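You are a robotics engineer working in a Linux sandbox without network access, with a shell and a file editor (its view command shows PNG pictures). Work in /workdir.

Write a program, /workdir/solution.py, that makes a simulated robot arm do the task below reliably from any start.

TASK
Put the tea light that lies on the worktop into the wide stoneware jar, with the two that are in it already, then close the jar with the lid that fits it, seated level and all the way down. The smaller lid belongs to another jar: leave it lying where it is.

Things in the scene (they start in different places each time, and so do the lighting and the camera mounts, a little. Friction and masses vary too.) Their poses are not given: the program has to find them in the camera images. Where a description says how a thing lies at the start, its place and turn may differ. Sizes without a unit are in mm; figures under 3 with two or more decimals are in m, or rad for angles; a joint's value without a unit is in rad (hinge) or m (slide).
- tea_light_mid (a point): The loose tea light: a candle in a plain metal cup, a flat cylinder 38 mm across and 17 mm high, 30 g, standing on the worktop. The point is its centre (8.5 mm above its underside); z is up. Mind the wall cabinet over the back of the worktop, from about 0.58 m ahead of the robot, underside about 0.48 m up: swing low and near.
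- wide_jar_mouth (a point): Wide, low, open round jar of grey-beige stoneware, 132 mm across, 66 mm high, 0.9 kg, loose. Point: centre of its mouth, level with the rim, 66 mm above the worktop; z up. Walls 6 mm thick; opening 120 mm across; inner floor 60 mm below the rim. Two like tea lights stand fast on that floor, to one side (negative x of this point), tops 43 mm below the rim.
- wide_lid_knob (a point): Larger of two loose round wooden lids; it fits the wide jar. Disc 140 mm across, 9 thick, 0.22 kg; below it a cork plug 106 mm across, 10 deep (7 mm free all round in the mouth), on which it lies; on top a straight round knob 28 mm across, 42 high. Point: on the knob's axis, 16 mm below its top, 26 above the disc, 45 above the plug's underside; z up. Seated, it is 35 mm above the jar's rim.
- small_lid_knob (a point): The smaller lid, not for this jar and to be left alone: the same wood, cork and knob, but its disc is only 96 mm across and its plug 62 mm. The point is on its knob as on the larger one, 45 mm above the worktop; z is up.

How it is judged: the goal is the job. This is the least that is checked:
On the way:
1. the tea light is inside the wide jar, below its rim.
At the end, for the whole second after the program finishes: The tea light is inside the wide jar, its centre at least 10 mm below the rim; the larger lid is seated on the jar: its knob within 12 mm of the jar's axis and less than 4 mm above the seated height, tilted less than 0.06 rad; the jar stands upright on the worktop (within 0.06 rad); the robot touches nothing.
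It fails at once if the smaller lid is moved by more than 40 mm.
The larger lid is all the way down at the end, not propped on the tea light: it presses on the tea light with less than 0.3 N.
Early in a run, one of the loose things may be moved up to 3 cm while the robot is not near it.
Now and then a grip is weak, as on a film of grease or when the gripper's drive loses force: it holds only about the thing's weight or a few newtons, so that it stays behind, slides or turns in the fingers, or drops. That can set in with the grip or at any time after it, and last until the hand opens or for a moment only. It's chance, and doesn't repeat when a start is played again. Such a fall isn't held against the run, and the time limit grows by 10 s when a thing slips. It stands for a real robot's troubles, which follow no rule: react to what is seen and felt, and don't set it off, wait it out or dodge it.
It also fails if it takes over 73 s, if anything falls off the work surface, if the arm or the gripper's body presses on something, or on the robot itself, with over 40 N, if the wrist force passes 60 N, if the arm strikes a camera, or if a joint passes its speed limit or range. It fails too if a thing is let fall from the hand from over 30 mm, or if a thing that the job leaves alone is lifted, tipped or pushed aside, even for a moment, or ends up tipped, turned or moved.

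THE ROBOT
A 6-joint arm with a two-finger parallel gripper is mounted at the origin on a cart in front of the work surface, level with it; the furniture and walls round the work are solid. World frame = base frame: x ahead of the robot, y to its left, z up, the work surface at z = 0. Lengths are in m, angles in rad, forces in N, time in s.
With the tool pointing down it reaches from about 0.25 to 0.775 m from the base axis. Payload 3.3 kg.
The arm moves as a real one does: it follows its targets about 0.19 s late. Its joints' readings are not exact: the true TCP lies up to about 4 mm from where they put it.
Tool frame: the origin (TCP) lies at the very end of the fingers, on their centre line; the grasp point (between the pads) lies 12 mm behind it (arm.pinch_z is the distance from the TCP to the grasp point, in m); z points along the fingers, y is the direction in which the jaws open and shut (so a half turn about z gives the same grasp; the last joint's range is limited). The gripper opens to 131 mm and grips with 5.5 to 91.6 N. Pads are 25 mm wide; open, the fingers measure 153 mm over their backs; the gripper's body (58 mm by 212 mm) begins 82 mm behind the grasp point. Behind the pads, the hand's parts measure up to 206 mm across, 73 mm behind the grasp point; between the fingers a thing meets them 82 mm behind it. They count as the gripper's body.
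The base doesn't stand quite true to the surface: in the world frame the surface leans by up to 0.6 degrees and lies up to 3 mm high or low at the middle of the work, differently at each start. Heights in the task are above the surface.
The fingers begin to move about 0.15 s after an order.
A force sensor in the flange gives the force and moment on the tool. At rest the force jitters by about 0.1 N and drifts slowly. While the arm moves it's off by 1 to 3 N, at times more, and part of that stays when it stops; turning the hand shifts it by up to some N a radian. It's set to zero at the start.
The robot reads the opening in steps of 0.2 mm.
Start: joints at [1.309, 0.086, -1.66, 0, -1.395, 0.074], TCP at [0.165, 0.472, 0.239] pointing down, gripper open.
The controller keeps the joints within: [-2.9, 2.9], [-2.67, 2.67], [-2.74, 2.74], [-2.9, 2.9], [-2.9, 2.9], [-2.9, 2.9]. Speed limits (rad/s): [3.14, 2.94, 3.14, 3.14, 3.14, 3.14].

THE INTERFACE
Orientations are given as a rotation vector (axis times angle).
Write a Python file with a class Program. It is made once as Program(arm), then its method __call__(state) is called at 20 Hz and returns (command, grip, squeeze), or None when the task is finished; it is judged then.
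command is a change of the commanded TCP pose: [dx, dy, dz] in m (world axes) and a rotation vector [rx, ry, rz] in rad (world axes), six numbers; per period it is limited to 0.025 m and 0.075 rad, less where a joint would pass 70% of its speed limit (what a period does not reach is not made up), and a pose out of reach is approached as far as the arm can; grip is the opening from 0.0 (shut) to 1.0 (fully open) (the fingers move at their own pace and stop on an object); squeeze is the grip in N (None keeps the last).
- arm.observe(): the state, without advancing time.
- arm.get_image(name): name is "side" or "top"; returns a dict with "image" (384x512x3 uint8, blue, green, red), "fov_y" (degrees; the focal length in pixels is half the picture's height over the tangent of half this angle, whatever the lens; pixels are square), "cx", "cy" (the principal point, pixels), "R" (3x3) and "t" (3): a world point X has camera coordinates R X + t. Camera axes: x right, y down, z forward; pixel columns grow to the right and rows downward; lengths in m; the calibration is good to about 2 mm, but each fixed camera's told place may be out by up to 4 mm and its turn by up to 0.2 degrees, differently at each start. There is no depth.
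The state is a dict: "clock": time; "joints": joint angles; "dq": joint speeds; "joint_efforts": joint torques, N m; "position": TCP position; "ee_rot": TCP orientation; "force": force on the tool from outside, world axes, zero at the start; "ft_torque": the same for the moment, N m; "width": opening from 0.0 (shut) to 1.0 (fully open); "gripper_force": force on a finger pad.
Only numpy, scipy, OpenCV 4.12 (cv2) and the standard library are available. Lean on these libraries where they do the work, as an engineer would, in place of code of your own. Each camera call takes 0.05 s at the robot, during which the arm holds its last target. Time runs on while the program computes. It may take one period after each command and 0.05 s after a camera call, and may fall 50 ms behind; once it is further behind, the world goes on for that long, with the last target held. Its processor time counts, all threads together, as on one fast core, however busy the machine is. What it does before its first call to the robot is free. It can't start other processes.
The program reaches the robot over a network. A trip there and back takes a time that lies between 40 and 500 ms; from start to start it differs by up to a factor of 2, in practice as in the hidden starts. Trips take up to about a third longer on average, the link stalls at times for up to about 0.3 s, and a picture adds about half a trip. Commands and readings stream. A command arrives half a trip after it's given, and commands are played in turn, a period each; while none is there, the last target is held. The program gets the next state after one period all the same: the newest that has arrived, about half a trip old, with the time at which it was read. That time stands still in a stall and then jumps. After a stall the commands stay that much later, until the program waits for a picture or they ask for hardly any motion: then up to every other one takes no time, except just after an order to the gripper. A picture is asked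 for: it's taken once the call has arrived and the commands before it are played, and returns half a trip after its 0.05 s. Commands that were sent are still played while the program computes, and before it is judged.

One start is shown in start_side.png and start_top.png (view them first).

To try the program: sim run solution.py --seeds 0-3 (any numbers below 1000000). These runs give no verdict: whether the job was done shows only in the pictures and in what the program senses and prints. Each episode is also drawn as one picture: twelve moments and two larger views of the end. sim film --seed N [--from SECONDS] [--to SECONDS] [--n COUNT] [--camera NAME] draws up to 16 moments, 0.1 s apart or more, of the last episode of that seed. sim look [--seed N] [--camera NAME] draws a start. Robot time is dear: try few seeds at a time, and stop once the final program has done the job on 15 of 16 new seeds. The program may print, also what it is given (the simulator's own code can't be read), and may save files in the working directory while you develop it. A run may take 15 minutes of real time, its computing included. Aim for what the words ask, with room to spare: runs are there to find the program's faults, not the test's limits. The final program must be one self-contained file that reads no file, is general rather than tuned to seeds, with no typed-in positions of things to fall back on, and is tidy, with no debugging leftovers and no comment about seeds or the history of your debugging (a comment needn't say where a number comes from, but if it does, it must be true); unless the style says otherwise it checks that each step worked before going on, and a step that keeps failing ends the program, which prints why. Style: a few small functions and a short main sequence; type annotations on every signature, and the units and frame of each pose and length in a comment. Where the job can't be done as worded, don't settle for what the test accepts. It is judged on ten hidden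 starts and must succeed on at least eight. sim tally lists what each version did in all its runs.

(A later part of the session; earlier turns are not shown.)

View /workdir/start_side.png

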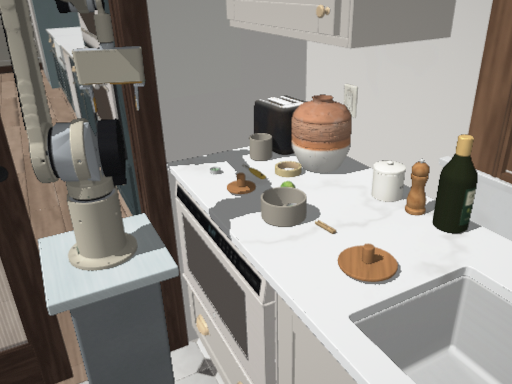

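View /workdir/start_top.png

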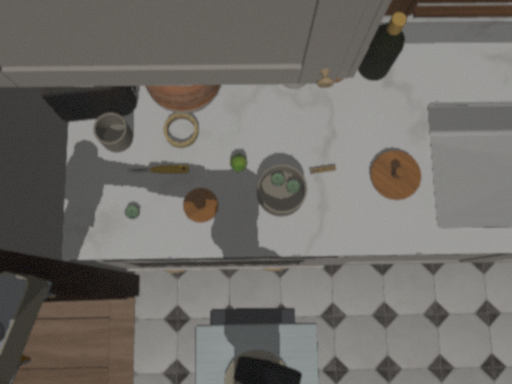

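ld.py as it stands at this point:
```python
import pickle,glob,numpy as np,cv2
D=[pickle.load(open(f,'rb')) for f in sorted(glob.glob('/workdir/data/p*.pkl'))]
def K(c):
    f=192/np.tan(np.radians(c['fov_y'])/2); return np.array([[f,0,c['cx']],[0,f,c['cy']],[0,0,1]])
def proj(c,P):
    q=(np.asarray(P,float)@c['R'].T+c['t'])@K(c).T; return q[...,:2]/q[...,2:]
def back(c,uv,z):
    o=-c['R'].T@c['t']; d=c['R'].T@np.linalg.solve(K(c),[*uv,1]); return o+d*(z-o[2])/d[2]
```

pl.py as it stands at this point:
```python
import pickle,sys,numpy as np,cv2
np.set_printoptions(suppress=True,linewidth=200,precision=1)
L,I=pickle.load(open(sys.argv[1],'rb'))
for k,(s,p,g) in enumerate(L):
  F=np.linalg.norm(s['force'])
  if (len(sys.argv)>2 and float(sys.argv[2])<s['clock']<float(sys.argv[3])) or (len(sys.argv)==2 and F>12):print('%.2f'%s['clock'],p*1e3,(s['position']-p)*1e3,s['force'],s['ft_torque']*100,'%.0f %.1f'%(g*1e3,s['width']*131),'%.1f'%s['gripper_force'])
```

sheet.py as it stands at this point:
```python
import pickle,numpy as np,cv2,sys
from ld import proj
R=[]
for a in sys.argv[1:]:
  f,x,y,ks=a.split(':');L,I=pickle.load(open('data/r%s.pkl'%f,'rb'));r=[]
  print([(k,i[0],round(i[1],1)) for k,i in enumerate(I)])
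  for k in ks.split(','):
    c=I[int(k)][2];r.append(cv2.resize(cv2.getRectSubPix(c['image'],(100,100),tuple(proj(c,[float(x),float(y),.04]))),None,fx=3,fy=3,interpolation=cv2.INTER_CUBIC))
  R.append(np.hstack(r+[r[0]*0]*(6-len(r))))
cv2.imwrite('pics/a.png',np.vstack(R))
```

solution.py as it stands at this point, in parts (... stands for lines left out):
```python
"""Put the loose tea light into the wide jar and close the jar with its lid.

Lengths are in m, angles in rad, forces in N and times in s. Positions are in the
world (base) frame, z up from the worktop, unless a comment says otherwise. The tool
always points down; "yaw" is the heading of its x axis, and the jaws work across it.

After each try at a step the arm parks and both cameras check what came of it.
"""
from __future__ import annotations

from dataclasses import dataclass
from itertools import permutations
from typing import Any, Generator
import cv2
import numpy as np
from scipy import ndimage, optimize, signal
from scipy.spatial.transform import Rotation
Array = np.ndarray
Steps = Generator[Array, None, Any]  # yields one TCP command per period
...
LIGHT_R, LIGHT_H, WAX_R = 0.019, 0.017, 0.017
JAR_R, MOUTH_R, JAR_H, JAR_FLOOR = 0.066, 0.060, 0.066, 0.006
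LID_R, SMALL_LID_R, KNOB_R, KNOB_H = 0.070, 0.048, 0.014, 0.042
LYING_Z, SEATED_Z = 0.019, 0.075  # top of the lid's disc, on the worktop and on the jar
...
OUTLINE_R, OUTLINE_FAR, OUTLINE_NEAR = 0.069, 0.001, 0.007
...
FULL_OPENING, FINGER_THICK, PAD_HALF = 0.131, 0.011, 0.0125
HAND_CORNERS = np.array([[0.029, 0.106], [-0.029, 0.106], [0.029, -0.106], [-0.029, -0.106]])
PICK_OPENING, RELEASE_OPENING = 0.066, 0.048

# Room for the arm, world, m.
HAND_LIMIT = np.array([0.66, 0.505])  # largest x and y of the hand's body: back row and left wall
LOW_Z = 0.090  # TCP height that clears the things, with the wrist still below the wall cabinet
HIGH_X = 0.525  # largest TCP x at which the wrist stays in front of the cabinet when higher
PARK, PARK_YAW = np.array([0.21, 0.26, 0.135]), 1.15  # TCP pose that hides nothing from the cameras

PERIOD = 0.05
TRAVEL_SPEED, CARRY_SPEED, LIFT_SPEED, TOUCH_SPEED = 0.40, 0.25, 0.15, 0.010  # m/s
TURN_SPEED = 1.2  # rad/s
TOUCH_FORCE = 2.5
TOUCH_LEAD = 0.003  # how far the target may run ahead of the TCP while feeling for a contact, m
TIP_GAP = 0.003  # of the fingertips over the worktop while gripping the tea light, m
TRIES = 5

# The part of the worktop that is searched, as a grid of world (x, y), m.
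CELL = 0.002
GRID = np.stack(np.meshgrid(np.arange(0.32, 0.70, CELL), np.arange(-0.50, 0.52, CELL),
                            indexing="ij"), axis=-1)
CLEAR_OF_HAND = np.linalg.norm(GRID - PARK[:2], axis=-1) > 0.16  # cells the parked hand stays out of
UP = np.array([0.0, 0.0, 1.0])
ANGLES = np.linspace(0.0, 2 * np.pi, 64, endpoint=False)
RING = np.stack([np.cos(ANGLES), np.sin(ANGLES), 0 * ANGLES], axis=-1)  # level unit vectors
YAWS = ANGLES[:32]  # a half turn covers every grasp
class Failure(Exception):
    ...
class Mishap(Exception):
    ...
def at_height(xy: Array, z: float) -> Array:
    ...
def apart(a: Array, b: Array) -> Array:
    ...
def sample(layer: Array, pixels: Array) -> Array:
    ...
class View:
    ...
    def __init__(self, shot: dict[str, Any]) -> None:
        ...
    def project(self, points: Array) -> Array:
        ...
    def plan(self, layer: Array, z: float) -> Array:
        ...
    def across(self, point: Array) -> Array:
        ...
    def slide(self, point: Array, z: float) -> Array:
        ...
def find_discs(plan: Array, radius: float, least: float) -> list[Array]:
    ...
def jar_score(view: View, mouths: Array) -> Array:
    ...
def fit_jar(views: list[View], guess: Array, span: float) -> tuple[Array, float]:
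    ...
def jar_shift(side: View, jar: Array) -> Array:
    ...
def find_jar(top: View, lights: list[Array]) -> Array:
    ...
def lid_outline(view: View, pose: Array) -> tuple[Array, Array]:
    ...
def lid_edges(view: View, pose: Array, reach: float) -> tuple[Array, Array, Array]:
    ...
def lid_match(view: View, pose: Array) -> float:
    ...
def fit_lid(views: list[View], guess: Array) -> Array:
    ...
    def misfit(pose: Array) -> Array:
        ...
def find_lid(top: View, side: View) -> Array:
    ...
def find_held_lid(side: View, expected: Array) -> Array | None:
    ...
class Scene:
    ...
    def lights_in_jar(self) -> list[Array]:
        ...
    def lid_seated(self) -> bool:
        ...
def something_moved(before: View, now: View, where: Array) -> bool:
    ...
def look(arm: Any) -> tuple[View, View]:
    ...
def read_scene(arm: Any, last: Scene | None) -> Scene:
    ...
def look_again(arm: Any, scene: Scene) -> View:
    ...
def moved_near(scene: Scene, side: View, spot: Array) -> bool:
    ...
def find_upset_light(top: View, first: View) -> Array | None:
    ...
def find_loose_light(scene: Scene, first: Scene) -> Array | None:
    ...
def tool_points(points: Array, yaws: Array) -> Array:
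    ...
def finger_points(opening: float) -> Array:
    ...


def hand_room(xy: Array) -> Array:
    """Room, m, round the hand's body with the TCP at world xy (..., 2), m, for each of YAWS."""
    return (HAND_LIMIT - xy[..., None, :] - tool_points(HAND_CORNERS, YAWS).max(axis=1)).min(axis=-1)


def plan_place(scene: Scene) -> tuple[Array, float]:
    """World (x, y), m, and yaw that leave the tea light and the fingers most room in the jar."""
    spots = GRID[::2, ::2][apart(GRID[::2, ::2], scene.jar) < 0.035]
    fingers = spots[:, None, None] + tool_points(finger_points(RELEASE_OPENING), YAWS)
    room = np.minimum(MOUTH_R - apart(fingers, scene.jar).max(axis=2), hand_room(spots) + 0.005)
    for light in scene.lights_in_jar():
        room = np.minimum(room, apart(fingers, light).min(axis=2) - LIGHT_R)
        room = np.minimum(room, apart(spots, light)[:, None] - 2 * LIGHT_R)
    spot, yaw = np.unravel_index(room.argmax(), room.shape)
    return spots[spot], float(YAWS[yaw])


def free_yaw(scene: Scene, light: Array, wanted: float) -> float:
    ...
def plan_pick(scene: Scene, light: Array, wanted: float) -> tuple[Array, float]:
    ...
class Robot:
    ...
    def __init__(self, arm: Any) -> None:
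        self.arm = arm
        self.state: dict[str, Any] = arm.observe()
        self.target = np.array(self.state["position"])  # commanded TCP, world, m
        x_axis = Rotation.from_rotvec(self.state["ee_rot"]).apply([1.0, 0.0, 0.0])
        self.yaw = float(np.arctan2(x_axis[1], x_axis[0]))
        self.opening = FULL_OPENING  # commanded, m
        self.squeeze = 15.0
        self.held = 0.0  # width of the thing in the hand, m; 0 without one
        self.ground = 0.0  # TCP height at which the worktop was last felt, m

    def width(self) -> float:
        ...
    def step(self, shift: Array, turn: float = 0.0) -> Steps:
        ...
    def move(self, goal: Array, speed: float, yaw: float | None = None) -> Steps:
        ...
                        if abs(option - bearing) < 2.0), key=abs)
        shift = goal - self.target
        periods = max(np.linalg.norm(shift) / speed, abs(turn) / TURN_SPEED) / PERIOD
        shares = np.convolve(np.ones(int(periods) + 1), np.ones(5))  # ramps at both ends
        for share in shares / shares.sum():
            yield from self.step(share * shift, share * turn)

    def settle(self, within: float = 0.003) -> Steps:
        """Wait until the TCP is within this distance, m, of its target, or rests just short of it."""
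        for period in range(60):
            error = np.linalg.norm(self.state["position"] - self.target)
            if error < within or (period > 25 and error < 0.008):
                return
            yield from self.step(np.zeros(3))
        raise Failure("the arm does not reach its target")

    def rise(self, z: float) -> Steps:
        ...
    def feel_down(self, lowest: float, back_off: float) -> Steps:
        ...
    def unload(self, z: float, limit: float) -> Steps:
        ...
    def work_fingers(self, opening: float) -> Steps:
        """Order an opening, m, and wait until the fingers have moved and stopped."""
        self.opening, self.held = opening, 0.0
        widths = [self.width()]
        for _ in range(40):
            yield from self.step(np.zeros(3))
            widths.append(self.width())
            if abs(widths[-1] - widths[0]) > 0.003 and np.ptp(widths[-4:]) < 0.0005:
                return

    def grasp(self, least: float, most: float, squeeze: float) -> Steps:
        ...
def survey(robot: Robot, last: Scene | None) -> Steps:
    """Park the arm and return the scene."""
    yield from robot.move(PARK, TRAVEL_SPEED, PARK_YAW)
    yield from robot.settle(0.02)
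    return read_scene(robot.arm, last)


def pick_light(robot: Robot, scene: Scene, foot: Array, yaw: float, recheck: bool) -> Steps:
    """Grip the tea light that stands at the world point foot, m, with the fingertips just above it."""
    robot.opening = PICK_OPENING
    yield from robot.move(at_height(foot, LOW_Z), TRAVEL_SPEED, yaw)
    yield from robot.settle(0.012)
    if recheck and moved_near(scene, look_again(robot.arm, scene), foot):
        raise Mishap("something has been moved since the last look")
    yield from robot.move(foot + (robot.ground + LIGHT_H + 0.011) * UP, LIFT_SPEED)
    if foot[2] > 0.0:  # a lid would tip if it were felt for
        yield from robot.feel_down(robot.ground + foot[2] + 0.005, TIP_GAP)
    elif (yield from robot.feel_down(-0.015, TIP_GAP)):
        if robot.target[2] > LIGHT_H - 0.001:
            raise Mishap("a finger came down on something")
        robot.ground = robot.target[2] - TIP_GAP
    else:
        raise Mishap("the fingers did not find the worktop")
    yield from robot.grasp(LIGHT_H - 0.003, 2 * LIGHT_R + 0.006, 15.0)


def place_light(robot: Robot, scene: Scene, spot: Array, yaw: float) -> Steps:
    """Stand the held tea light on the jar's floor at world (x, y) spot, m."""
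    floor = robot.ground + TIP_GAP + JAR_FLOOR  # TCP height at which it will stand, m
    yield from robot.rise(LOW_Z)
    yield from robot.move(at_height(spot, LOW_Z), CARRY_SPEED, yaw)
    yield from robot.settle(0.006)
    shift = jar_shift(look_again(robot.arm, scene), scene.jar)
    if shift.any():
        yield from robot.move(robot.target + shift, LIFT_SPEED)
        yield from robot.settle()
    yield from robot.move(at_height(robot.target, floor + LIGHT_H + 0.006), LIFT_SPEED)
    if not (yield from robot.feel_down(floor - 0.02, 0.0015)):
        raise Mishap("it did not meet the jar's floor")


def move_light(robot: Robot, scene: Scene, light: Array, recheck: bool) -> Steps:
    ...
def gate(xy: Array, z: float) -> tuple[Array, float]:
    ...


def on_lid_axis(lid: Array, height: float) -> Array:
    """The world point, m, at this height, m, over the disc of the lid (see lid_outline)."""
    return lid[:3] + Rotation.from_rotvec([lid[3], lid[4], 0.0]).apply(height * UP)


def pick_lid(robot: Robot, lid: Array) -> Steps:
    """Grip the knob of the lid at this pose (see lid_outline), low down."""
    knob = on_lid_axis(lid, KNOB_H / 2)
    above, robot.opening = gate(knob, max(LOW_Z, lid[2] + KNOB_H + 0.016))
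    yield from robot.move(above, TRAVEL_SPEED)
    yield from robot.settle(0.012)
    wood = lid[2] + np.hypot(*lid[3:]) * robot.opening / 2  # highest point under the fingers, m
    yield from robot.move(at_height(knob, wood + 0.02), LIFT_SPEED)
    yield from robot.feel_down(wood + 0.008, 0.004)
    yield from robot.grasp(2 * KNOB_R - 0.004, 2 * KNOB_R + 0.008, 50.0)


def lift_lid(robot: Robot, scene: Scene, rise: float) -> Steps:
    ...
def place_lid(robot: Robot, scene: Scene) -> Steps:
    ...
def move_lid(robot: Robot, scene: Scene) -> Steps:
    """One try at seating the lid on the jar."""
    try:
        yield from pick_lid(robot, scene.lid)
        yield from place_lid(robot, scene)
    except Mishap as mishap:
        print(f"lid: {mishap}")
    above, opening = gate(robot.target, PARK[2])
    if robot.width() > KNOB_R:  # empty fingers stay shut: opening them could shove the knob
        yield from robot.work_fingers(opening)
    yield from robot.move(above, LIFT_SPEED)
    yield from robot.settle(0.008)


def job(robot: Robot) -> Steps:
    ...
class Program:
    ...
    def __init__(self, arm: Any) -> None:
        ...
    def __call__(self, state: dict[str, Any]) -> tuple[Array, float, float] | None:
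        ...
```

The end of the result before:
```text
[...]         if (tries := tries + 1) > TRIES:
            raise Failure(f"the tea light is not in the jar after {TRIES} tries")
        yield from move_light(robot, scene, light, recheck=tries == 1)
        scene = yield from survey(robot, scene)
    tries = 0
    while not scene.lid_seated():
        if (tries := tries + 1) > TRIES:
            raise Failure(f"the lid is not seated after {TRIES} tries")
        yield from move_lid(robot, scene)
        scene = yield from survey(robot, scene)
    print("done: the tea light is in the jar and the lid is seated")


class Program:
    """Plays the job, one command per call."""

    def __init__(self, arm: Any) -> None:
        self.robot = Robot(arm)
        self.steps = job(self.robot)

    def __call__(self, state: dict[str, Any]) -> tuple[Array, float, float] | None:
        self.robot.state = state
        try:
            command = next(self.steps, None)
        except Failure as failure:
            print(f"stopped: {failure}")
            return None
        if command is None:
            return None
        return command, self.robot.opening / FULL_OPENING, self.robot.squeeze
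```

```bash
cd /workdir; python3 -c "
from ld import *
L,I=pickle.load(open('data/exp.pkl','rb'))
st,top,side=I[1];j=st['joints'][0];print(st['joints'],st['position'])
for u in((379.2,102.9),(360.9,137.9),(442,135),(436,166)):
  p=back(top,u,.467)[:2]-st['position'][:2];print('radial %.3f tangential %.3f'%(p@[np.cos(j),np.sin(j)],p@[-np.sin(j),np.cos(j)]))
from solution import *
class A:
    def __init__(s,t,d):s.d={'top':t,'side':d}
    def get_image(s,n):return s.d[n]
P=[]
for d in D:
  s=read_scene(A(d['top'],d['side']),None);P+=[s.jar[:2],s.lid[:2],find_loose_light(s,s)]
P=np.array(P);print(P[np.argsort(-P[:,1])[:7]].round(3),P.min(0),P.max(0))
"
```

```text
[-4.75202207e-01  3.66559512e-01 -1.58511441e+00  1.07281211e-04
 -1.18741056e+00 -1.70933062e+00] [ 0.4985239  -0.29803089  0.12088646]
radial 0.041 tangential 0.117
radial -0.037 tangential 0.118
radial 0.038 tangential -0.013
radial -0.022 tangential -0.027
[[0.465 0.408]
 [0.473 0.397]
 [0.421 0.395]
 [0.514 0.376]
 [0.433 0.353]
 [0.434 0.324]
 [0.428 0.322]] [ 0.39       -0.35904755] [0.548      0.40777521]
```

```bash
cd /workdir; python3 - <<'E'
s=open('solution.py').read()
def rep(a,b):
    global s
    assert s.count(a)==1,(s.count(a),a)
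    s=s.replace(a,b)
def between(a,b,new):
    global s
    i=s.index(a);j=s.index(b,i);s=s[:i]+new+s[j:]
rep('''world (base) frame, z up from the worktop, unless a comment says otherwise. The tool
always points down; "yaw" is the heading of its x axis, and the jaws work across it.
''','''world (base) frame, z up from the worktop, unless a comment says otherwise. The tool
points down; "yaw" is the heading of its x axis, and the jaws work across it. Near the
left wall it is given a slight "lean", which keeps the wrist off that wall.
''')
rep('''
PERIOD = 0.05''','''UPRIGHT_Y = 0.39  # largest TCP y at which the wrist clears the left wall without a lean
WRIST_Z = 0.347  # height of the wrist over the TCP
LEAN_AXIS = np.array([np.sin(PARK_YAW), -np.cos(PARK_YAW), 0.0])  # along the jaws at PARK_YAW

PERIOD = 0.05''')
rep('''def plan_place''','''def lean_for(y: float) -> float:
    """The lean, rad, that keeps the wrist off the left wall with the TCP at world y, m."""
    return float(np.clip((y - UPRIGHT_Y) / (WRIST_Z * LEAN_AXIS[0]), 0.0, 0.17))


def attitude(yaw: float, lean: float) -> Rotation:
    """The tool's turn (world axes) from pointing straight down at zero yaw."""
    return Rotation.from_rotvec(lean * LEAN_AXIS) * Rotation.from_rotvec(yaw * UP)


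def plan_place''')
rep('''        self.opening = FULL_OPENING  #''','''        self.lean = 0.0
        self.opening = FULL_OPENING  #''')
between("    def step(","    def settle",'''    def step(self, shift: Array, turn: float = 0.0, tip: float = 0.0) -> Steps:
        """One period: add to the target (world, m), the yaw and the lean, unless what was held is gone."""
        if self.width() < 0.4 * self.held:
            self.held = 0.0
            raise Mishap("it slipped out of the fingers")
        before = attitude(self.yaw, self.lean)
        self.target, self.yaw, self.lean = self.target + shift, self.yaw + turn, self.lean + tip
        yield np.r_[shift, (attitude(self.yaw, self.lean) * before.inv()).as_rotvec()]

    def move(self, goal: Array, speed: float, yaw: float | None = None,
             lean: float | None = None) -> Steps:
        """Lead the TCP straight to goal (world, m) at speed, m/s, and to a yaw (or its opposite) and lean."""
        shift, turn, tip = goal - self.target, 0.0, 0.0 if lean is None else lean - self.lean
        if yaw is not None:
            bearing = np.arctan2(goal[1], goal[0])  # the last joint's range is centred on it
            turn = min((option - self.yaw for option in yaw + np.pi * np.arange(-2, 3)
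                        if abs(option - bearing) < 2.0), key=abs)
        periods = max(np.linalg.norm(shift) / speed, np.hypot(turn, tip) / TURN_SPEED) / PERIOD
        shares = np.convolve(np.ones(int(periods) + 1), np.ones(5))  # ramps at both ends
        for share in shares / shares.sum():
            yield from self.step(share * shift, share * turn, share * tip)

''')
rep('''        widths = [self.width()]
        for _ in range(40):
            yield from self.step(np.zeros(3))
            widths.append(self.width())
''','''        readings = {self.state["clock"]: self.width()}  # by time, as a stalled link repeats them
        for _ in range(40):
            yield from self.step(np.zeros(3))
            readings[self.state["clock"]] = self.width()
            widths = list(readings.values())
''')
rep("TRAVEL_SPEED, PARK_YAW)","TRAVEL_SPEED, PARK_YAW, 0.0)")
rep("TRAVEL_SPEED, yaw)","TRAVEL_SPEED, yaw, lean_for(foot[1]))")
rep("CARRY_SPEED, yaw)","CARRY_SPEED, yaw, lean_for(spot[1]))")
rep("robot.move(robot.target + shift, LIFT_SPEED)","robot.move(robot.target + shift, LIFT_SPEED, lean=lean_for(spot[1] + shift[1]))")
rep("def pick_lid(robot: Robot, lid: Array)","def pick_lid(robot: Robot, lid: Array, lean: float)")
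rep('(see lid_outline), low down."""','(see lid_outline), low down; the lean, rad, is then kept."""')
rep("robot.move(above, TRAVEL_SPEED)","robot.move(above, TRAVEL_SPEED, lean=lean)")
rep("pick_lid(robot, scene.lid)","pick_lid(robot, scene.lid, lean_for(max(scene.lid[1], scene.jar[1])))")
rep("TOUCH_FORCE = 2.5","TOUCH_FORCE = 2.5  # N")
rep("PERIOD = 0.05","PERIOD = 0.05  # s")
open('solution.py','w').write(s)
E
cat solution.py devtail.py > dev.py; sim run dev.py --seeds 13; sim film --seed 13 --from 11 --to 34 --n 8 --camera top
```

```text
seed 13: ran (45.84 s, 0.13 s of it while the program computed)
  peaks (forces smoothed over 0.04 s; joint_speed as a share of its limit): {'wrist_N': 26.73, 'joint_speed': 0.34}
  printed:
    t1.0 jar [464.9 408.3] lid [510.2  87.5  19.    0.    0. ] off [  45.3 -320.8] lights [[470, 444], [430, 420], [444, -222]]
      t10.4 feel True [ 443.8 -221.8    5.1] lowest -15.0 yaw -1.08 w 66.0
      hover jar [1. 2.] 0.40
      t21.0 feel True [471.9 392.4  15. ] lowest -10.2 yaw -1.08 w 36.9
    t25.2 jar [464.9 407.8] lid [524.7  67.1  19.    0.    0. ] off [  59.8 -340.7] lights [[470, 444], [476, 394], [430, 420]]
      t30.0 feel False [524.8  67.3  28.9] lowest 27.0 yaw 1.15 w 66.0
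      held lid [ 4.6 -2.3 -3. ]
      held lid [ 4.2 -1.5 -1. ]
      t41.3 feel True [460.8 409.8  87.4] lowest 63.0 yaw 1.15 w 27.0
    t43.9 jar [464.9 407.8] lid [464.2 408.4  75.9   4.6  11. ] off [-0.7  0.7] lights []
    done: the tea light is in the jar and the lid is seated
    /workdir/data/r218227541.pkl
seed 13 drawn, picture: /workdir/pics/film_35_13.png
1 run
picture: /workdir/pics/part_3_13.png
```

View /workdir/pics/film_35_13.png

```bash
cd /workdir; python3 pl.py data/r218227541.pkl 19.9 21.1; python3 - <<'E'
import pickle,numpy as np
np.set_printoptions(suppress=True,precision=2)
L,I=pickle.load(open('data/r218227541.pkl','rb'))
J=np.array([s['joints'] for s,_,_ in L]);print(J.min(0),J.max(0))
E
```

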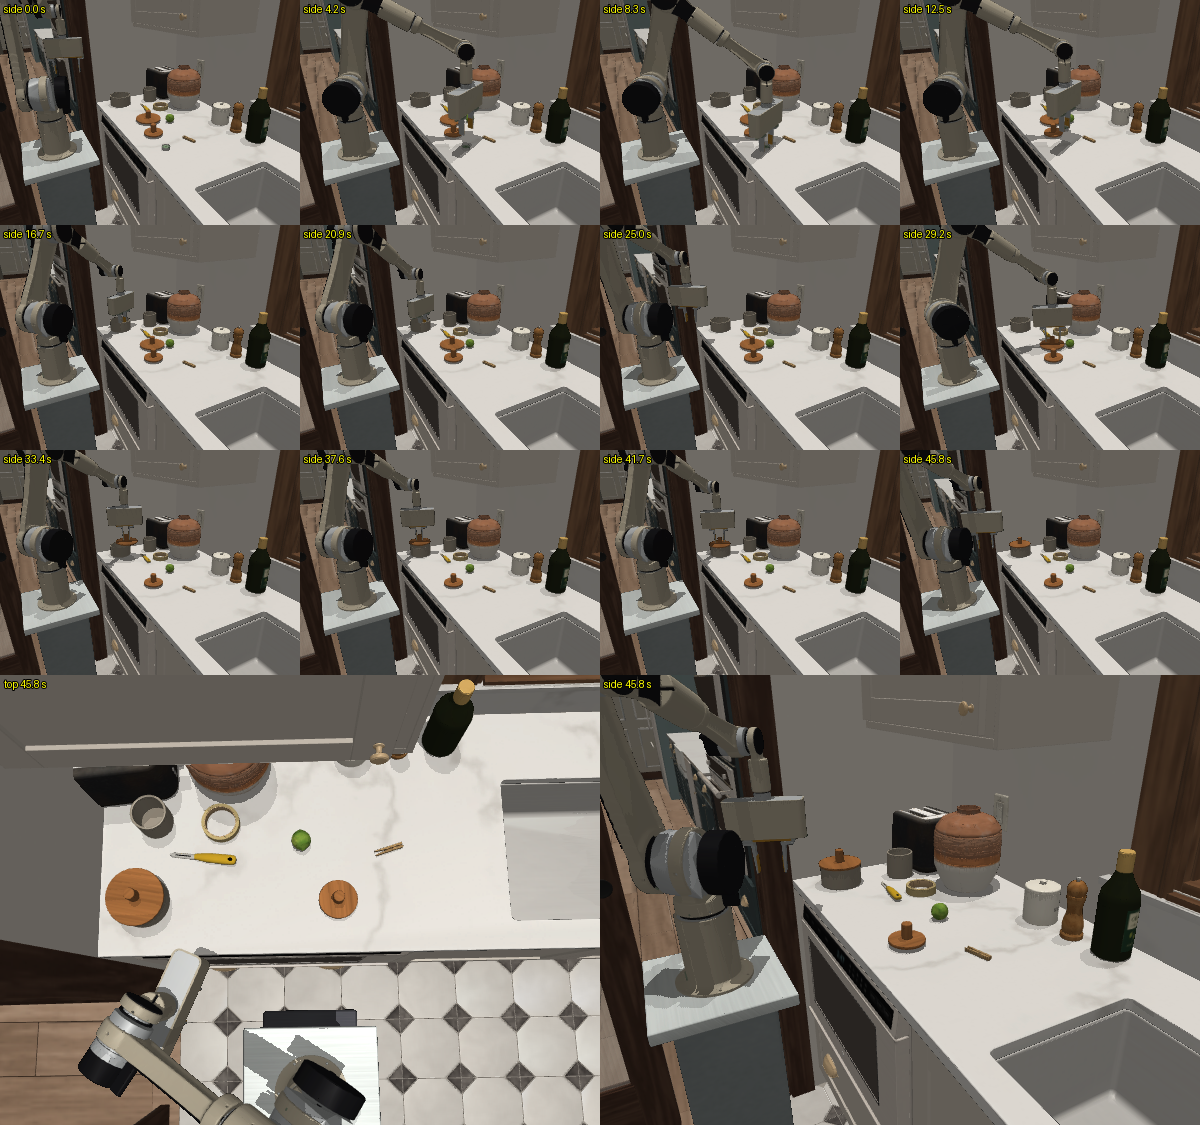

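```text
19.91 [472.  392.   19.6] [ 0.1  0.5 -7.5] [ 4.9  0.8 10.5] [-22.4  40.5 -17.9] 0 36.9 15.0
19.98 [472.  392.   19.6] [ 0.1  0.6 -7.6] [ 4.7  0.4 14.6] [-35.2  53.4 -18.2] 0 36.9 15.1
20.02 [472.  392.   19.6] [ 0.2  0.7 -7.6] [ 4.   0.4 16.5] [-41.4  58.8 -18.1] 0 36.9 15.1
20.07 [472.  392.   19.6] [ 0.2  0.7 -7.6] [ 4.4  0.3 16.4] [-40.8  58.6 -18.8] 0 36.9 15.1
20.12 [472.  392.   19.6] [ 0.2  0.7 -7.6] [ 4.5  0.1 15.5] [-39.7  56.3 -18.4] 0 36.9 15.1
20.18 [472.  392.   18.4] [ 0.1  0.6 -6.2] [6.3 1.3 0.7] [  2.9  -2.2 -19.6] 0 36.9 15.0
20.22 [472.  392.   17.2] [-0.2  0.3 -4.6] [6.3 2.  0.3] [  2.1  -2.9 -18. ] 0 36.9 15.0
20.27 [472. 392.  16.] [-1.  -0.5 -2.6] [ 6.3  2.2 -0.4] [ -0.4   1.2 -20.9] 0 36.9 15.0
20.32 [472.  392.   14.8] [-1.4 -0.8 -0.5] [ 6.3  1.9 -0.2] [ -1.4   0.9 -20.6] 0 36.9 15.0
20.38 [472.  392.   13.6] [-1.5 -0.9  1.7] [6.5 2.4 0. ] [  0.3   0.4 -21. ] 0 36.9 15.0
20.43 [472.  392.   13.6] [-1.4 -0.8  2.4] [ 6.9  1.2 -0.2] [  1.1  -1.  -19.1] 0 36.9 15.0
20.47 [472.  392.   13.6] [-1.3 -0.7  2.6] [7.1 1.6 0.3] [  2.7  -0.5 -21.9] 0 36.9 15.0
20.52 [472.  392.   13.6] [-1.3 -0.7  2.6] [ 7.1  1.9 -0. ] [ -1.3  -0.8 -20.9] 0 36.9 15.0
20.57 [472.  392.   13.6] [-1.3 -0.7  2.6] [ 6.9  1.9 -0.5] [  0.   -0.6 -21.2] 0 36.9 15.0
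20.62 [472.  392.   13.6] [-1.3 -0.7  2.6] [ 6.8  1.7 -0.4] [  0.2  -2.3 -19.5] 0 36.9 15.0
20.67 [472.  392.   13.6] [-1.3 -0.7  2.6] [ 6.9  1.7 -0.3] [ -0.5   0.2 -21.5] 0 36.9 15.0
20.73 [472.  392.   13.6] [-1.  -0.5  2.6] [ 7.1  1.  -0.2] [ -0.2  -0.1 -20. ] 0 36.9 15.0
20.77 [472.  392.   13.6] [-0.7 -0.1  2.6] [ 6.8  0.6 -0.1] [  0.8  -3.  -17.8] 0 36.9 15.0
20.82 [472.  392.   13.6] [-0.4  0.1  2.6] [ 6.4  1.3 -0.3] [ -0.4  -1.6 -19.2] 0 36.9 15.0
20.87 [472.  392.   13.6] [-0.3  0.2  2.4] [ 6.7  1.6 -0.3] [  0.3   0.9 -21.5] 0 36.9 15.0
20.93 [472.  392.   13.6] [-0.2  0.3  2. ] [ 7.   1.5 -0.3] [  0.9   0.6 -17.6] 0 36.9 15.0
20.96 [472.  392.   13.6] [-0.1  0.4  1.8] [ 6.7  1.5 -0. ] [  0.7  -0.5 -19.7] 0 36.9 15.0
21.02 [472.  392.   13.6] [-0.1  0.4  1.3] [ 6.4  1.2 -0.5] [ -1.2  -1.2 -17.3] 48 36.9 15.0
21.07 [472.  392.   13.6] [-0.1  0.4  1. ] [ 6.5  1.6 -0.3] [  0.7   0.2 -17.2] 48 36.9 15.0
[-0.39 -0.36 -2.31 -0.   -1.4  -1.02] [ 1.31  0.57 -1.51  0.06 -0.88  1.83]
```

```bash
cd /workdir; sim run solution.py --seeds 100-107
```

```text
seed 100: ran (41.02 s, 0.16 s of it while the program computed)
  peaks (forces smoothed over 0.04 s; joint_speed as a share of its limit): {'wrist_N': 23.99, 'joint_speed': 0.42}
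  printed:
    done: the tea light is in the jar and the lid is seated
seed 101: ran (42.13 s, 0.14 s of it while the program computed)
  peaks (forces smoothed over 0.04 s; joint_speed as a share of its limit): {'wrist_N': 22.86, 'joint_speed': 0.4}
  printed:
    done: the tea light is in the jar and the lid is seated
seed 102: ran (60.74 s, 0.23 s of it while the program computed)
  peaks (forces smoothed over 0.04 s; joint_speed as a share of its limit): {'wrist_N': 27.39, 'joint_speed': 0.38}
  printed:
    tea light: the fingers closed to 1 mm
    done: the tea light is in the jar and the lid is seated
seed 103: ran (43.28 s, 0.13 s of it while the program computed)
  peaks (forces smoothed over 0.04 s; joint_speed as a share of its limit): {'wrist_N': 29.16, 'joint_speed': 0.34}
  printed:
    done: the tea light is in the jar and the lid is seated
seed 104: ran (44.93 s, 0.13 s of it while the program computed)
  peaks (forces smoothed over 0.04 s; joint_speed as a share of its limit): {'wrist_N': 27.92, 'joint_speed': 0.42}
  printed:
    done: the tea light is in the jar and the lid is seated
seed 105: ran (46.29 s, 0.15 s of it while the program computed)
  peaks (forces smoothed over 0.04 s; joint_speed as a share of its limit): {'wrist_N': 23.69, 'joint_speed': 0.42}
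  printed:
    done: the tea light is in the jar and the lid is seated
seed 106: ran (45.28 s, 0.14 s of it while the program computed)
  peaks (forces smoothed over 0.04 s; joint_speed as a share of its limit): {'wrist_N': 25.23, 'joint_speed': 0.42}
  printed:
    done: the tea light is in the jar and the lid is seated
seed 107: ran (48.18 s, 0.22 s of it while the program computed)
  peaks (forces smoothed over 0.04 s; joint_speed as a share of its limit): {'wrist_N': 24.74, 'joint_speed': 0.4}
  printed:
    tea light: something has been moved since the last look
    done: the tea light is in the jar and the lid is seated
seed 100 drawn, picture: /workdir/pics/film_43_100.png
seed 101 drawn, picture: /workdir/pics/film_43_101.png
seed 102 drawn, picture: /workdir/pics/film_43_102.png
seed 103 drawn, picture: /workdir/pics/film_43_103.png
seed 104 drawn, picture: /workdir/pics/film_43_104.png
seed 105 drawn, picture: /workdir/pics/film_43_105.png
seed 106 drawn, picture: /workdir/pics/film_43_106.png
seed 107 drawn, picture: /workdir/pics/film_43_107.png
8 run
```

```bash
cd /workdir; cat > ends.py <<'E'
import cv2,numpy as np,sys,glob
R=[]
for s in sys.argv[1:]:
    im=cv2.imread(sorted(glob.glob('pics/film_*_%s.png'%s))[-1])
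    a=cv2.resize(im[60:200,100:260],(320,280),interpolation=cv2.INTER_CUBIC);cv2.putText(a,s,(5,20),0,.7,(0,255,255),2)
    b=im[675+120:675+400,800:1120]; c=im[675+60:675+340,80:500]
    R.append(np.hstack([a,b,c]))
cv2.imwrite('pics/a.png',np.vstack([np.hstack(R[i:i+2]) for i in range(0,len(R),2)]))
E
python3 ends.py 100 101 102 103 104 105 106 107; sim film --seed 102 --from 0.5 --to 14 --n 16 --camera top
```

View /workdir/pics/a.png

View /workdir/pics/part_4_102.png

```text
picture: /workdir/pics/part_4_102.png
```

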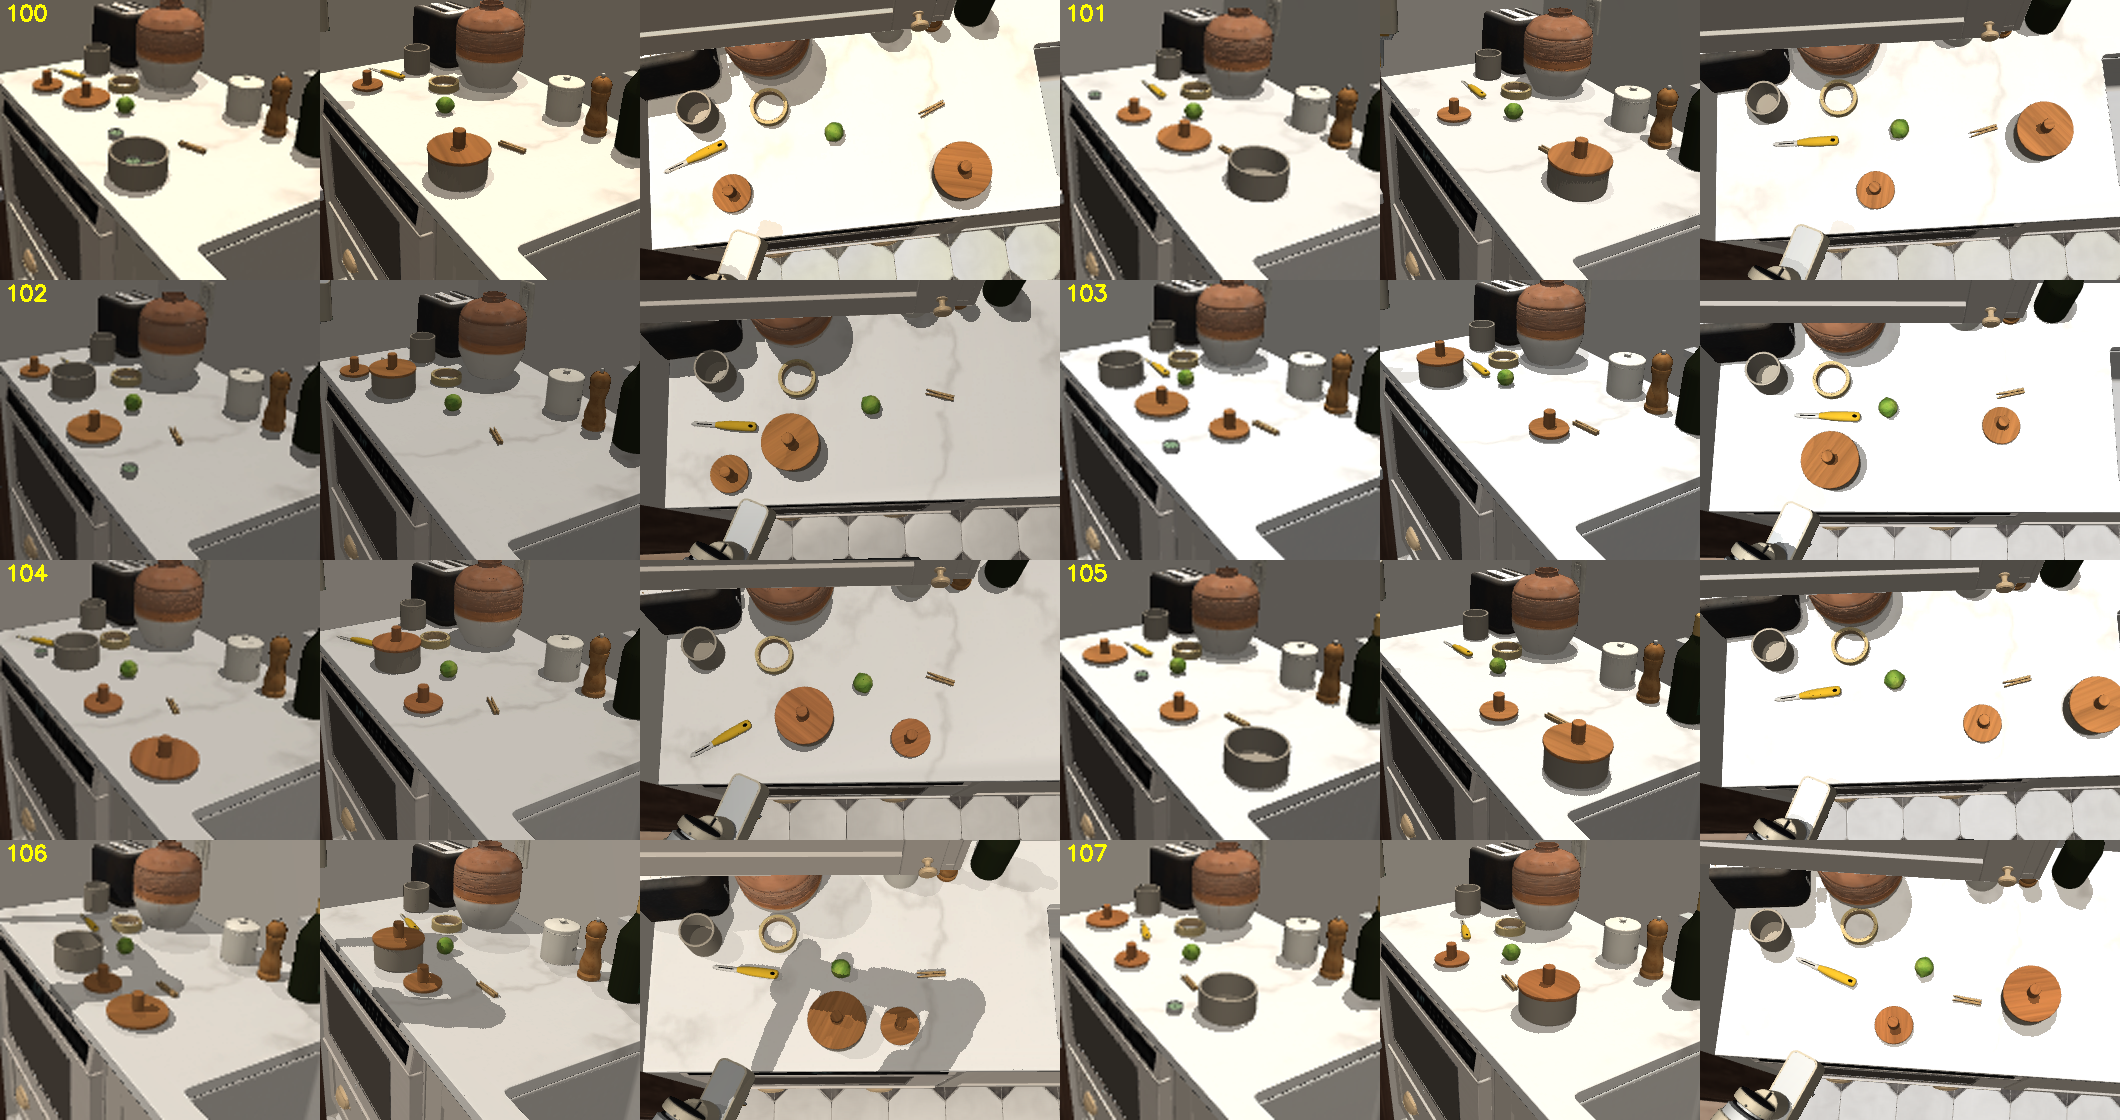

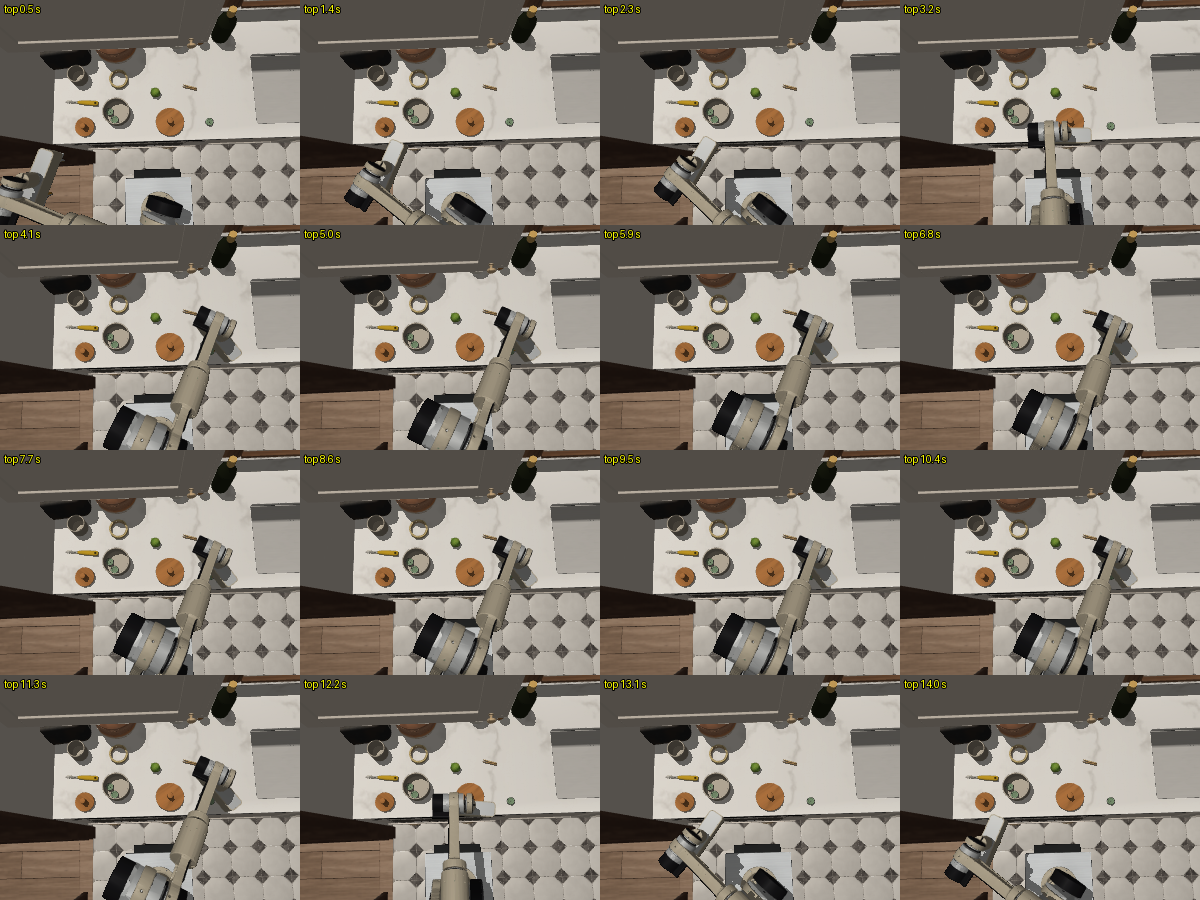

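```bash
cd /workdir; sim run solution.py --seeds 108-115 | grep -v drawn; python3 ends.py 108 109 110 111 112 113 114 115; sim tally
```

View /workdir/pics/a.png

```text
seed 108: ran (43.65 s, 0.14 s of it while the program computed)
  peaks (forces smoothed over 0.04 s; joint_speed as a share of its limit): {'wrist_N': 26.45, 'joint_speed': 0.44}
  printed:
    done: the tea light is in the jar and the lid is seated
seed 109: ran (42.53 s, 0.13 s of it while the program computed)
  peaks (forces smoothed over 0.04 s; joint_speed as a share of its limit): {'wrist_N': 21.1, 'joint_speed': 0.35}
  printed:
    done: the tea light is in the jar and the lid is seated
seed 110: ran (44.78 s, 0.15 s of it while the program computed)
  peaks (forces smoothed over 0.04 s; joint_speed as a share of its limit): {'wrist_N': 22.82, 'joint_speed': 0.39}
  printed:
    done: the tea light is in the jar and the lid is seated
seed 111: ran (49.26 s, 0.21 s of it while the program computed)
  peaks (forces smoothed over 0.04 s; joint_speed as a share of its limit): {'wrist_N': 24.57, 'joint_speed': 0.39}
  printed:
    lid: it slipped out of the fingers
    done: the tea light is in the jar and the lid is seated
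seed 112: ran (44.54 s, 0.13 s of it while the program computed)
  peaks (forces smoothed over 0.04 s; joint_speed as a share of its limit): {'wrist_N': 29.93, 'joint_speed': 0.42}
  printed:
    done: the tea light is in the jar and the lid is seated
seed 113: ran (41.34 s, 0.14 s of it while the program computed)
  peaks (forces smoothed over 0.04 s; joint_speed as a share of its limit): {'wrist_N': 23.2, 'joint_speed': 0.4}
  printed:
    done: the tea light is in the jar and the lid is seated
seed 114: ran (42.29 s, 0.13 s of it while the program computed)
  peaks (forces smoothed over 0.04 s; joint_speed as a share of its limit): {'wrist_N': 22.72, 'joint_speed': 0.42}
  printed:
    done: the tea light is in the jar and the lid is seated
seed 115: ran (40.43 s, 0.13 s of it while the program computed)
  peaks (forces smoothed over 0.04 s; joint_speed as a share of its limit): {'wrist_N': 21.52, 'joint_speed': 0.56}
  printed:
    done: the tea light is in the jar and the lid is seated
8 run
version 1, probe.py: 2 runs, on seeds 0-1; peak wrist force 0 N, highest fall 0 mm, largest shift of a thing to be left alone 0 mm
version 2, probe.py: 14 runs, on seeds 2-15; peak wrist force 0 N, highest fall 0 mm, largest shift of a thing to be left alone 0 mm
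version 3, exp.py: 1 runs, on seeds 0; peak wrist force 20 N, highest fall 0 mm, largest shift of a thing to be left alone 9 mm
version 4, dev.py: 3 runs, on seeds 0-2; peak wrist force 38 N, highest fall 0 mm, largest shift of a thing to be left alone 0 mm
version 5, dev.py: 4 runs, on seeds 3-6; peak wrist force 38 N, highest fall 0 mm, largest shift of a thing to be left alone 0 mm
version 6, drop.py: 3 runs, on seeds 7-9; peak wrist force 24 N, highest fall 66 mm, largest shift of a thing to be left alone 0 mm
version 7, drop.py: 4 runs, on seeds 8-11; peak wrist force 30 N, highest fall 53 mm, largest shift of a thing to be left alone 0 mm
version 8, drop.py: 2 runs, on seeds 8-9; peak wrist force 35 N, highest fall 19 mm, largest shift of a thing to be left alone 0 mm
version 9, drop.py: 1 runs, on seeds 12; peak wrist force 25 N, highest fall 0 mm, largest shift of a thing to be left alone 0 mm
version 10, dev.py: 1 runs, on seeds 13; peak wrist force 27 N, highest fall 0 mm, largest shift of a thing to be left alone 0 mm
version 11, solution.py as it stands: 16 runs, on seeds 100-115; peak wrist force 30 N, highest fall 0 mm, largest shift of a thing to be left alone 0 mm
```

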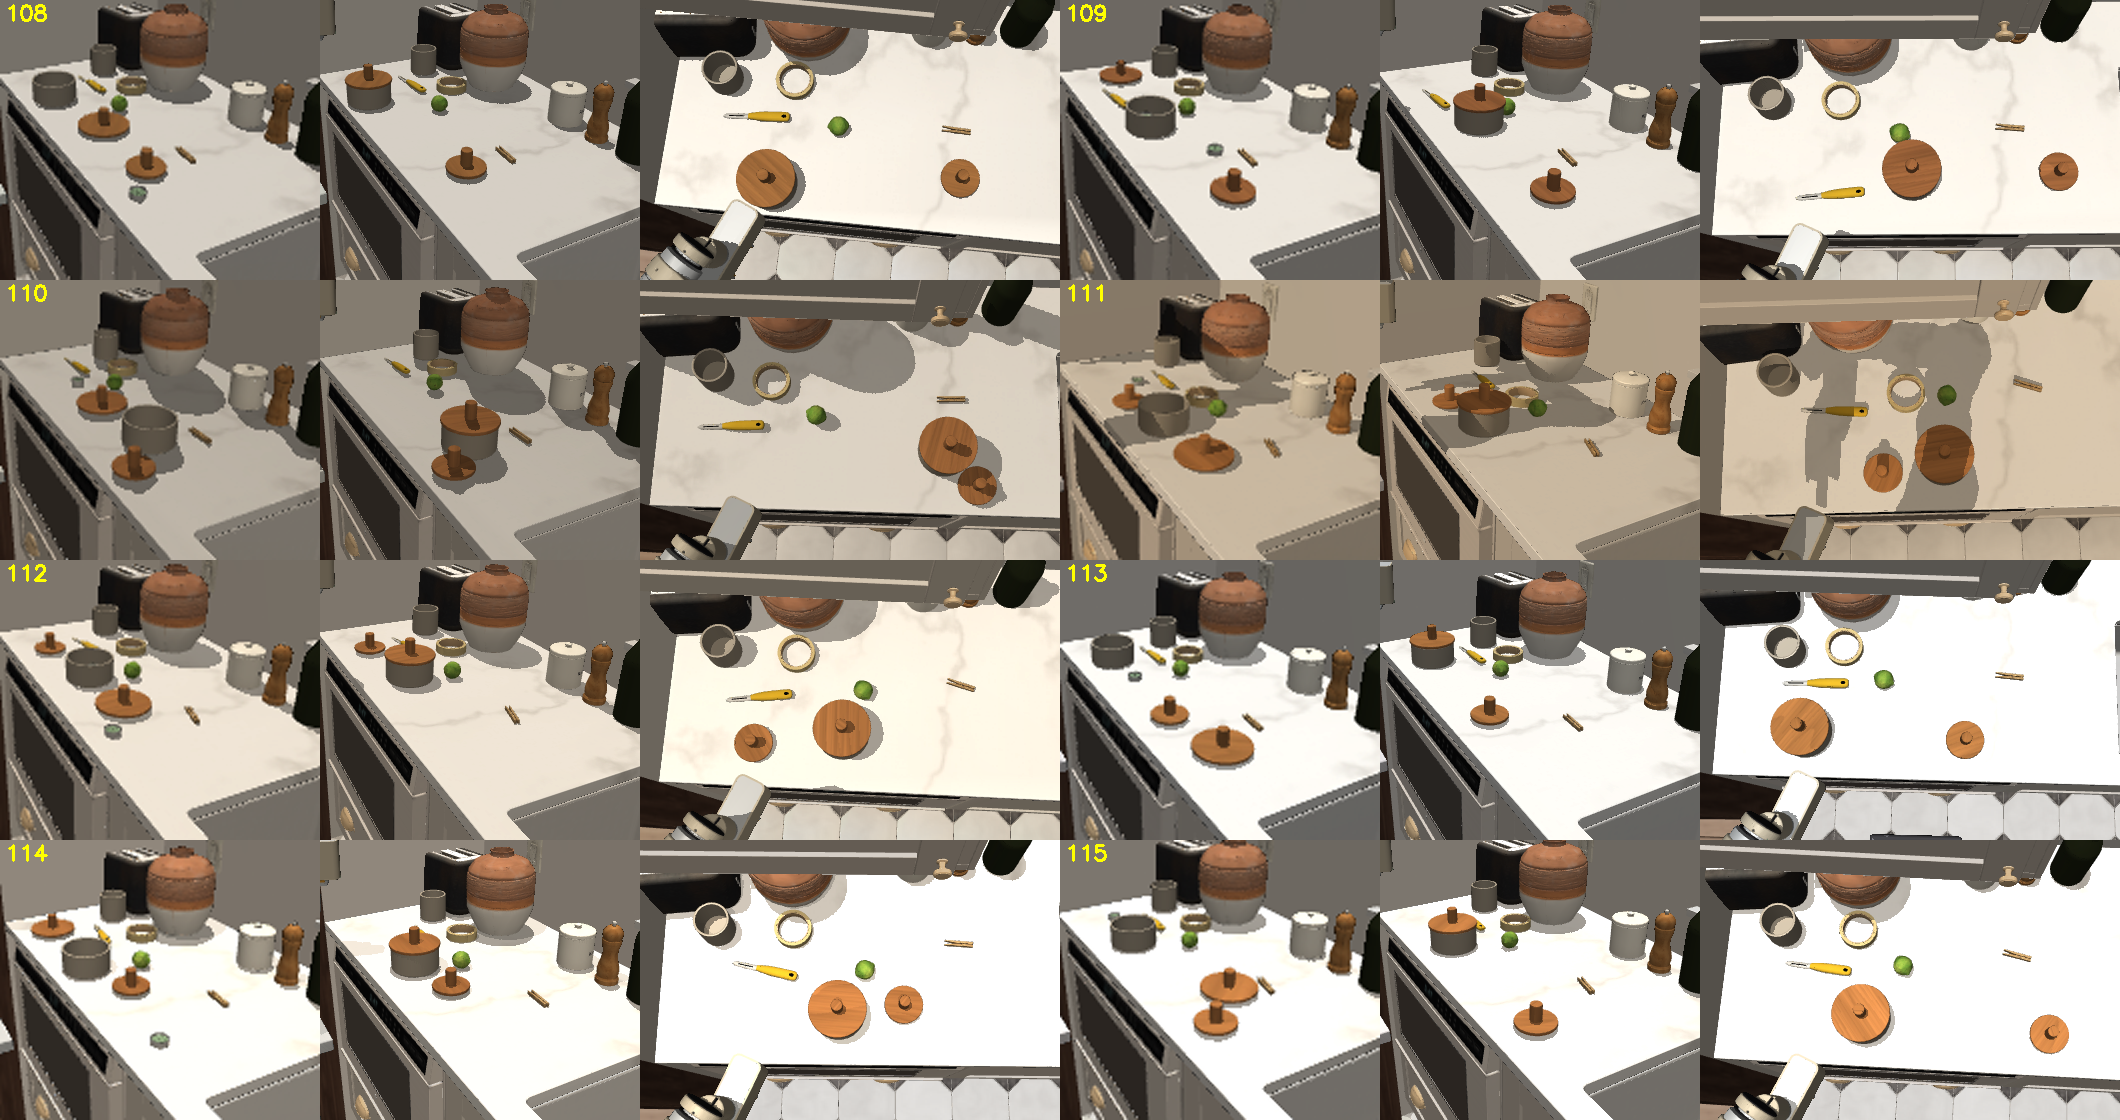

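```bash
cd /workdir; rm -rf data __pycache__ dev.py devtail.py drop.py droptail.py ends.py exp.py ld.py o.txt pl.py probe.py sheet.py t[1-8].py vis.py; ls
```

```text
pics
solution.py
start_side.png
start_top.png
```

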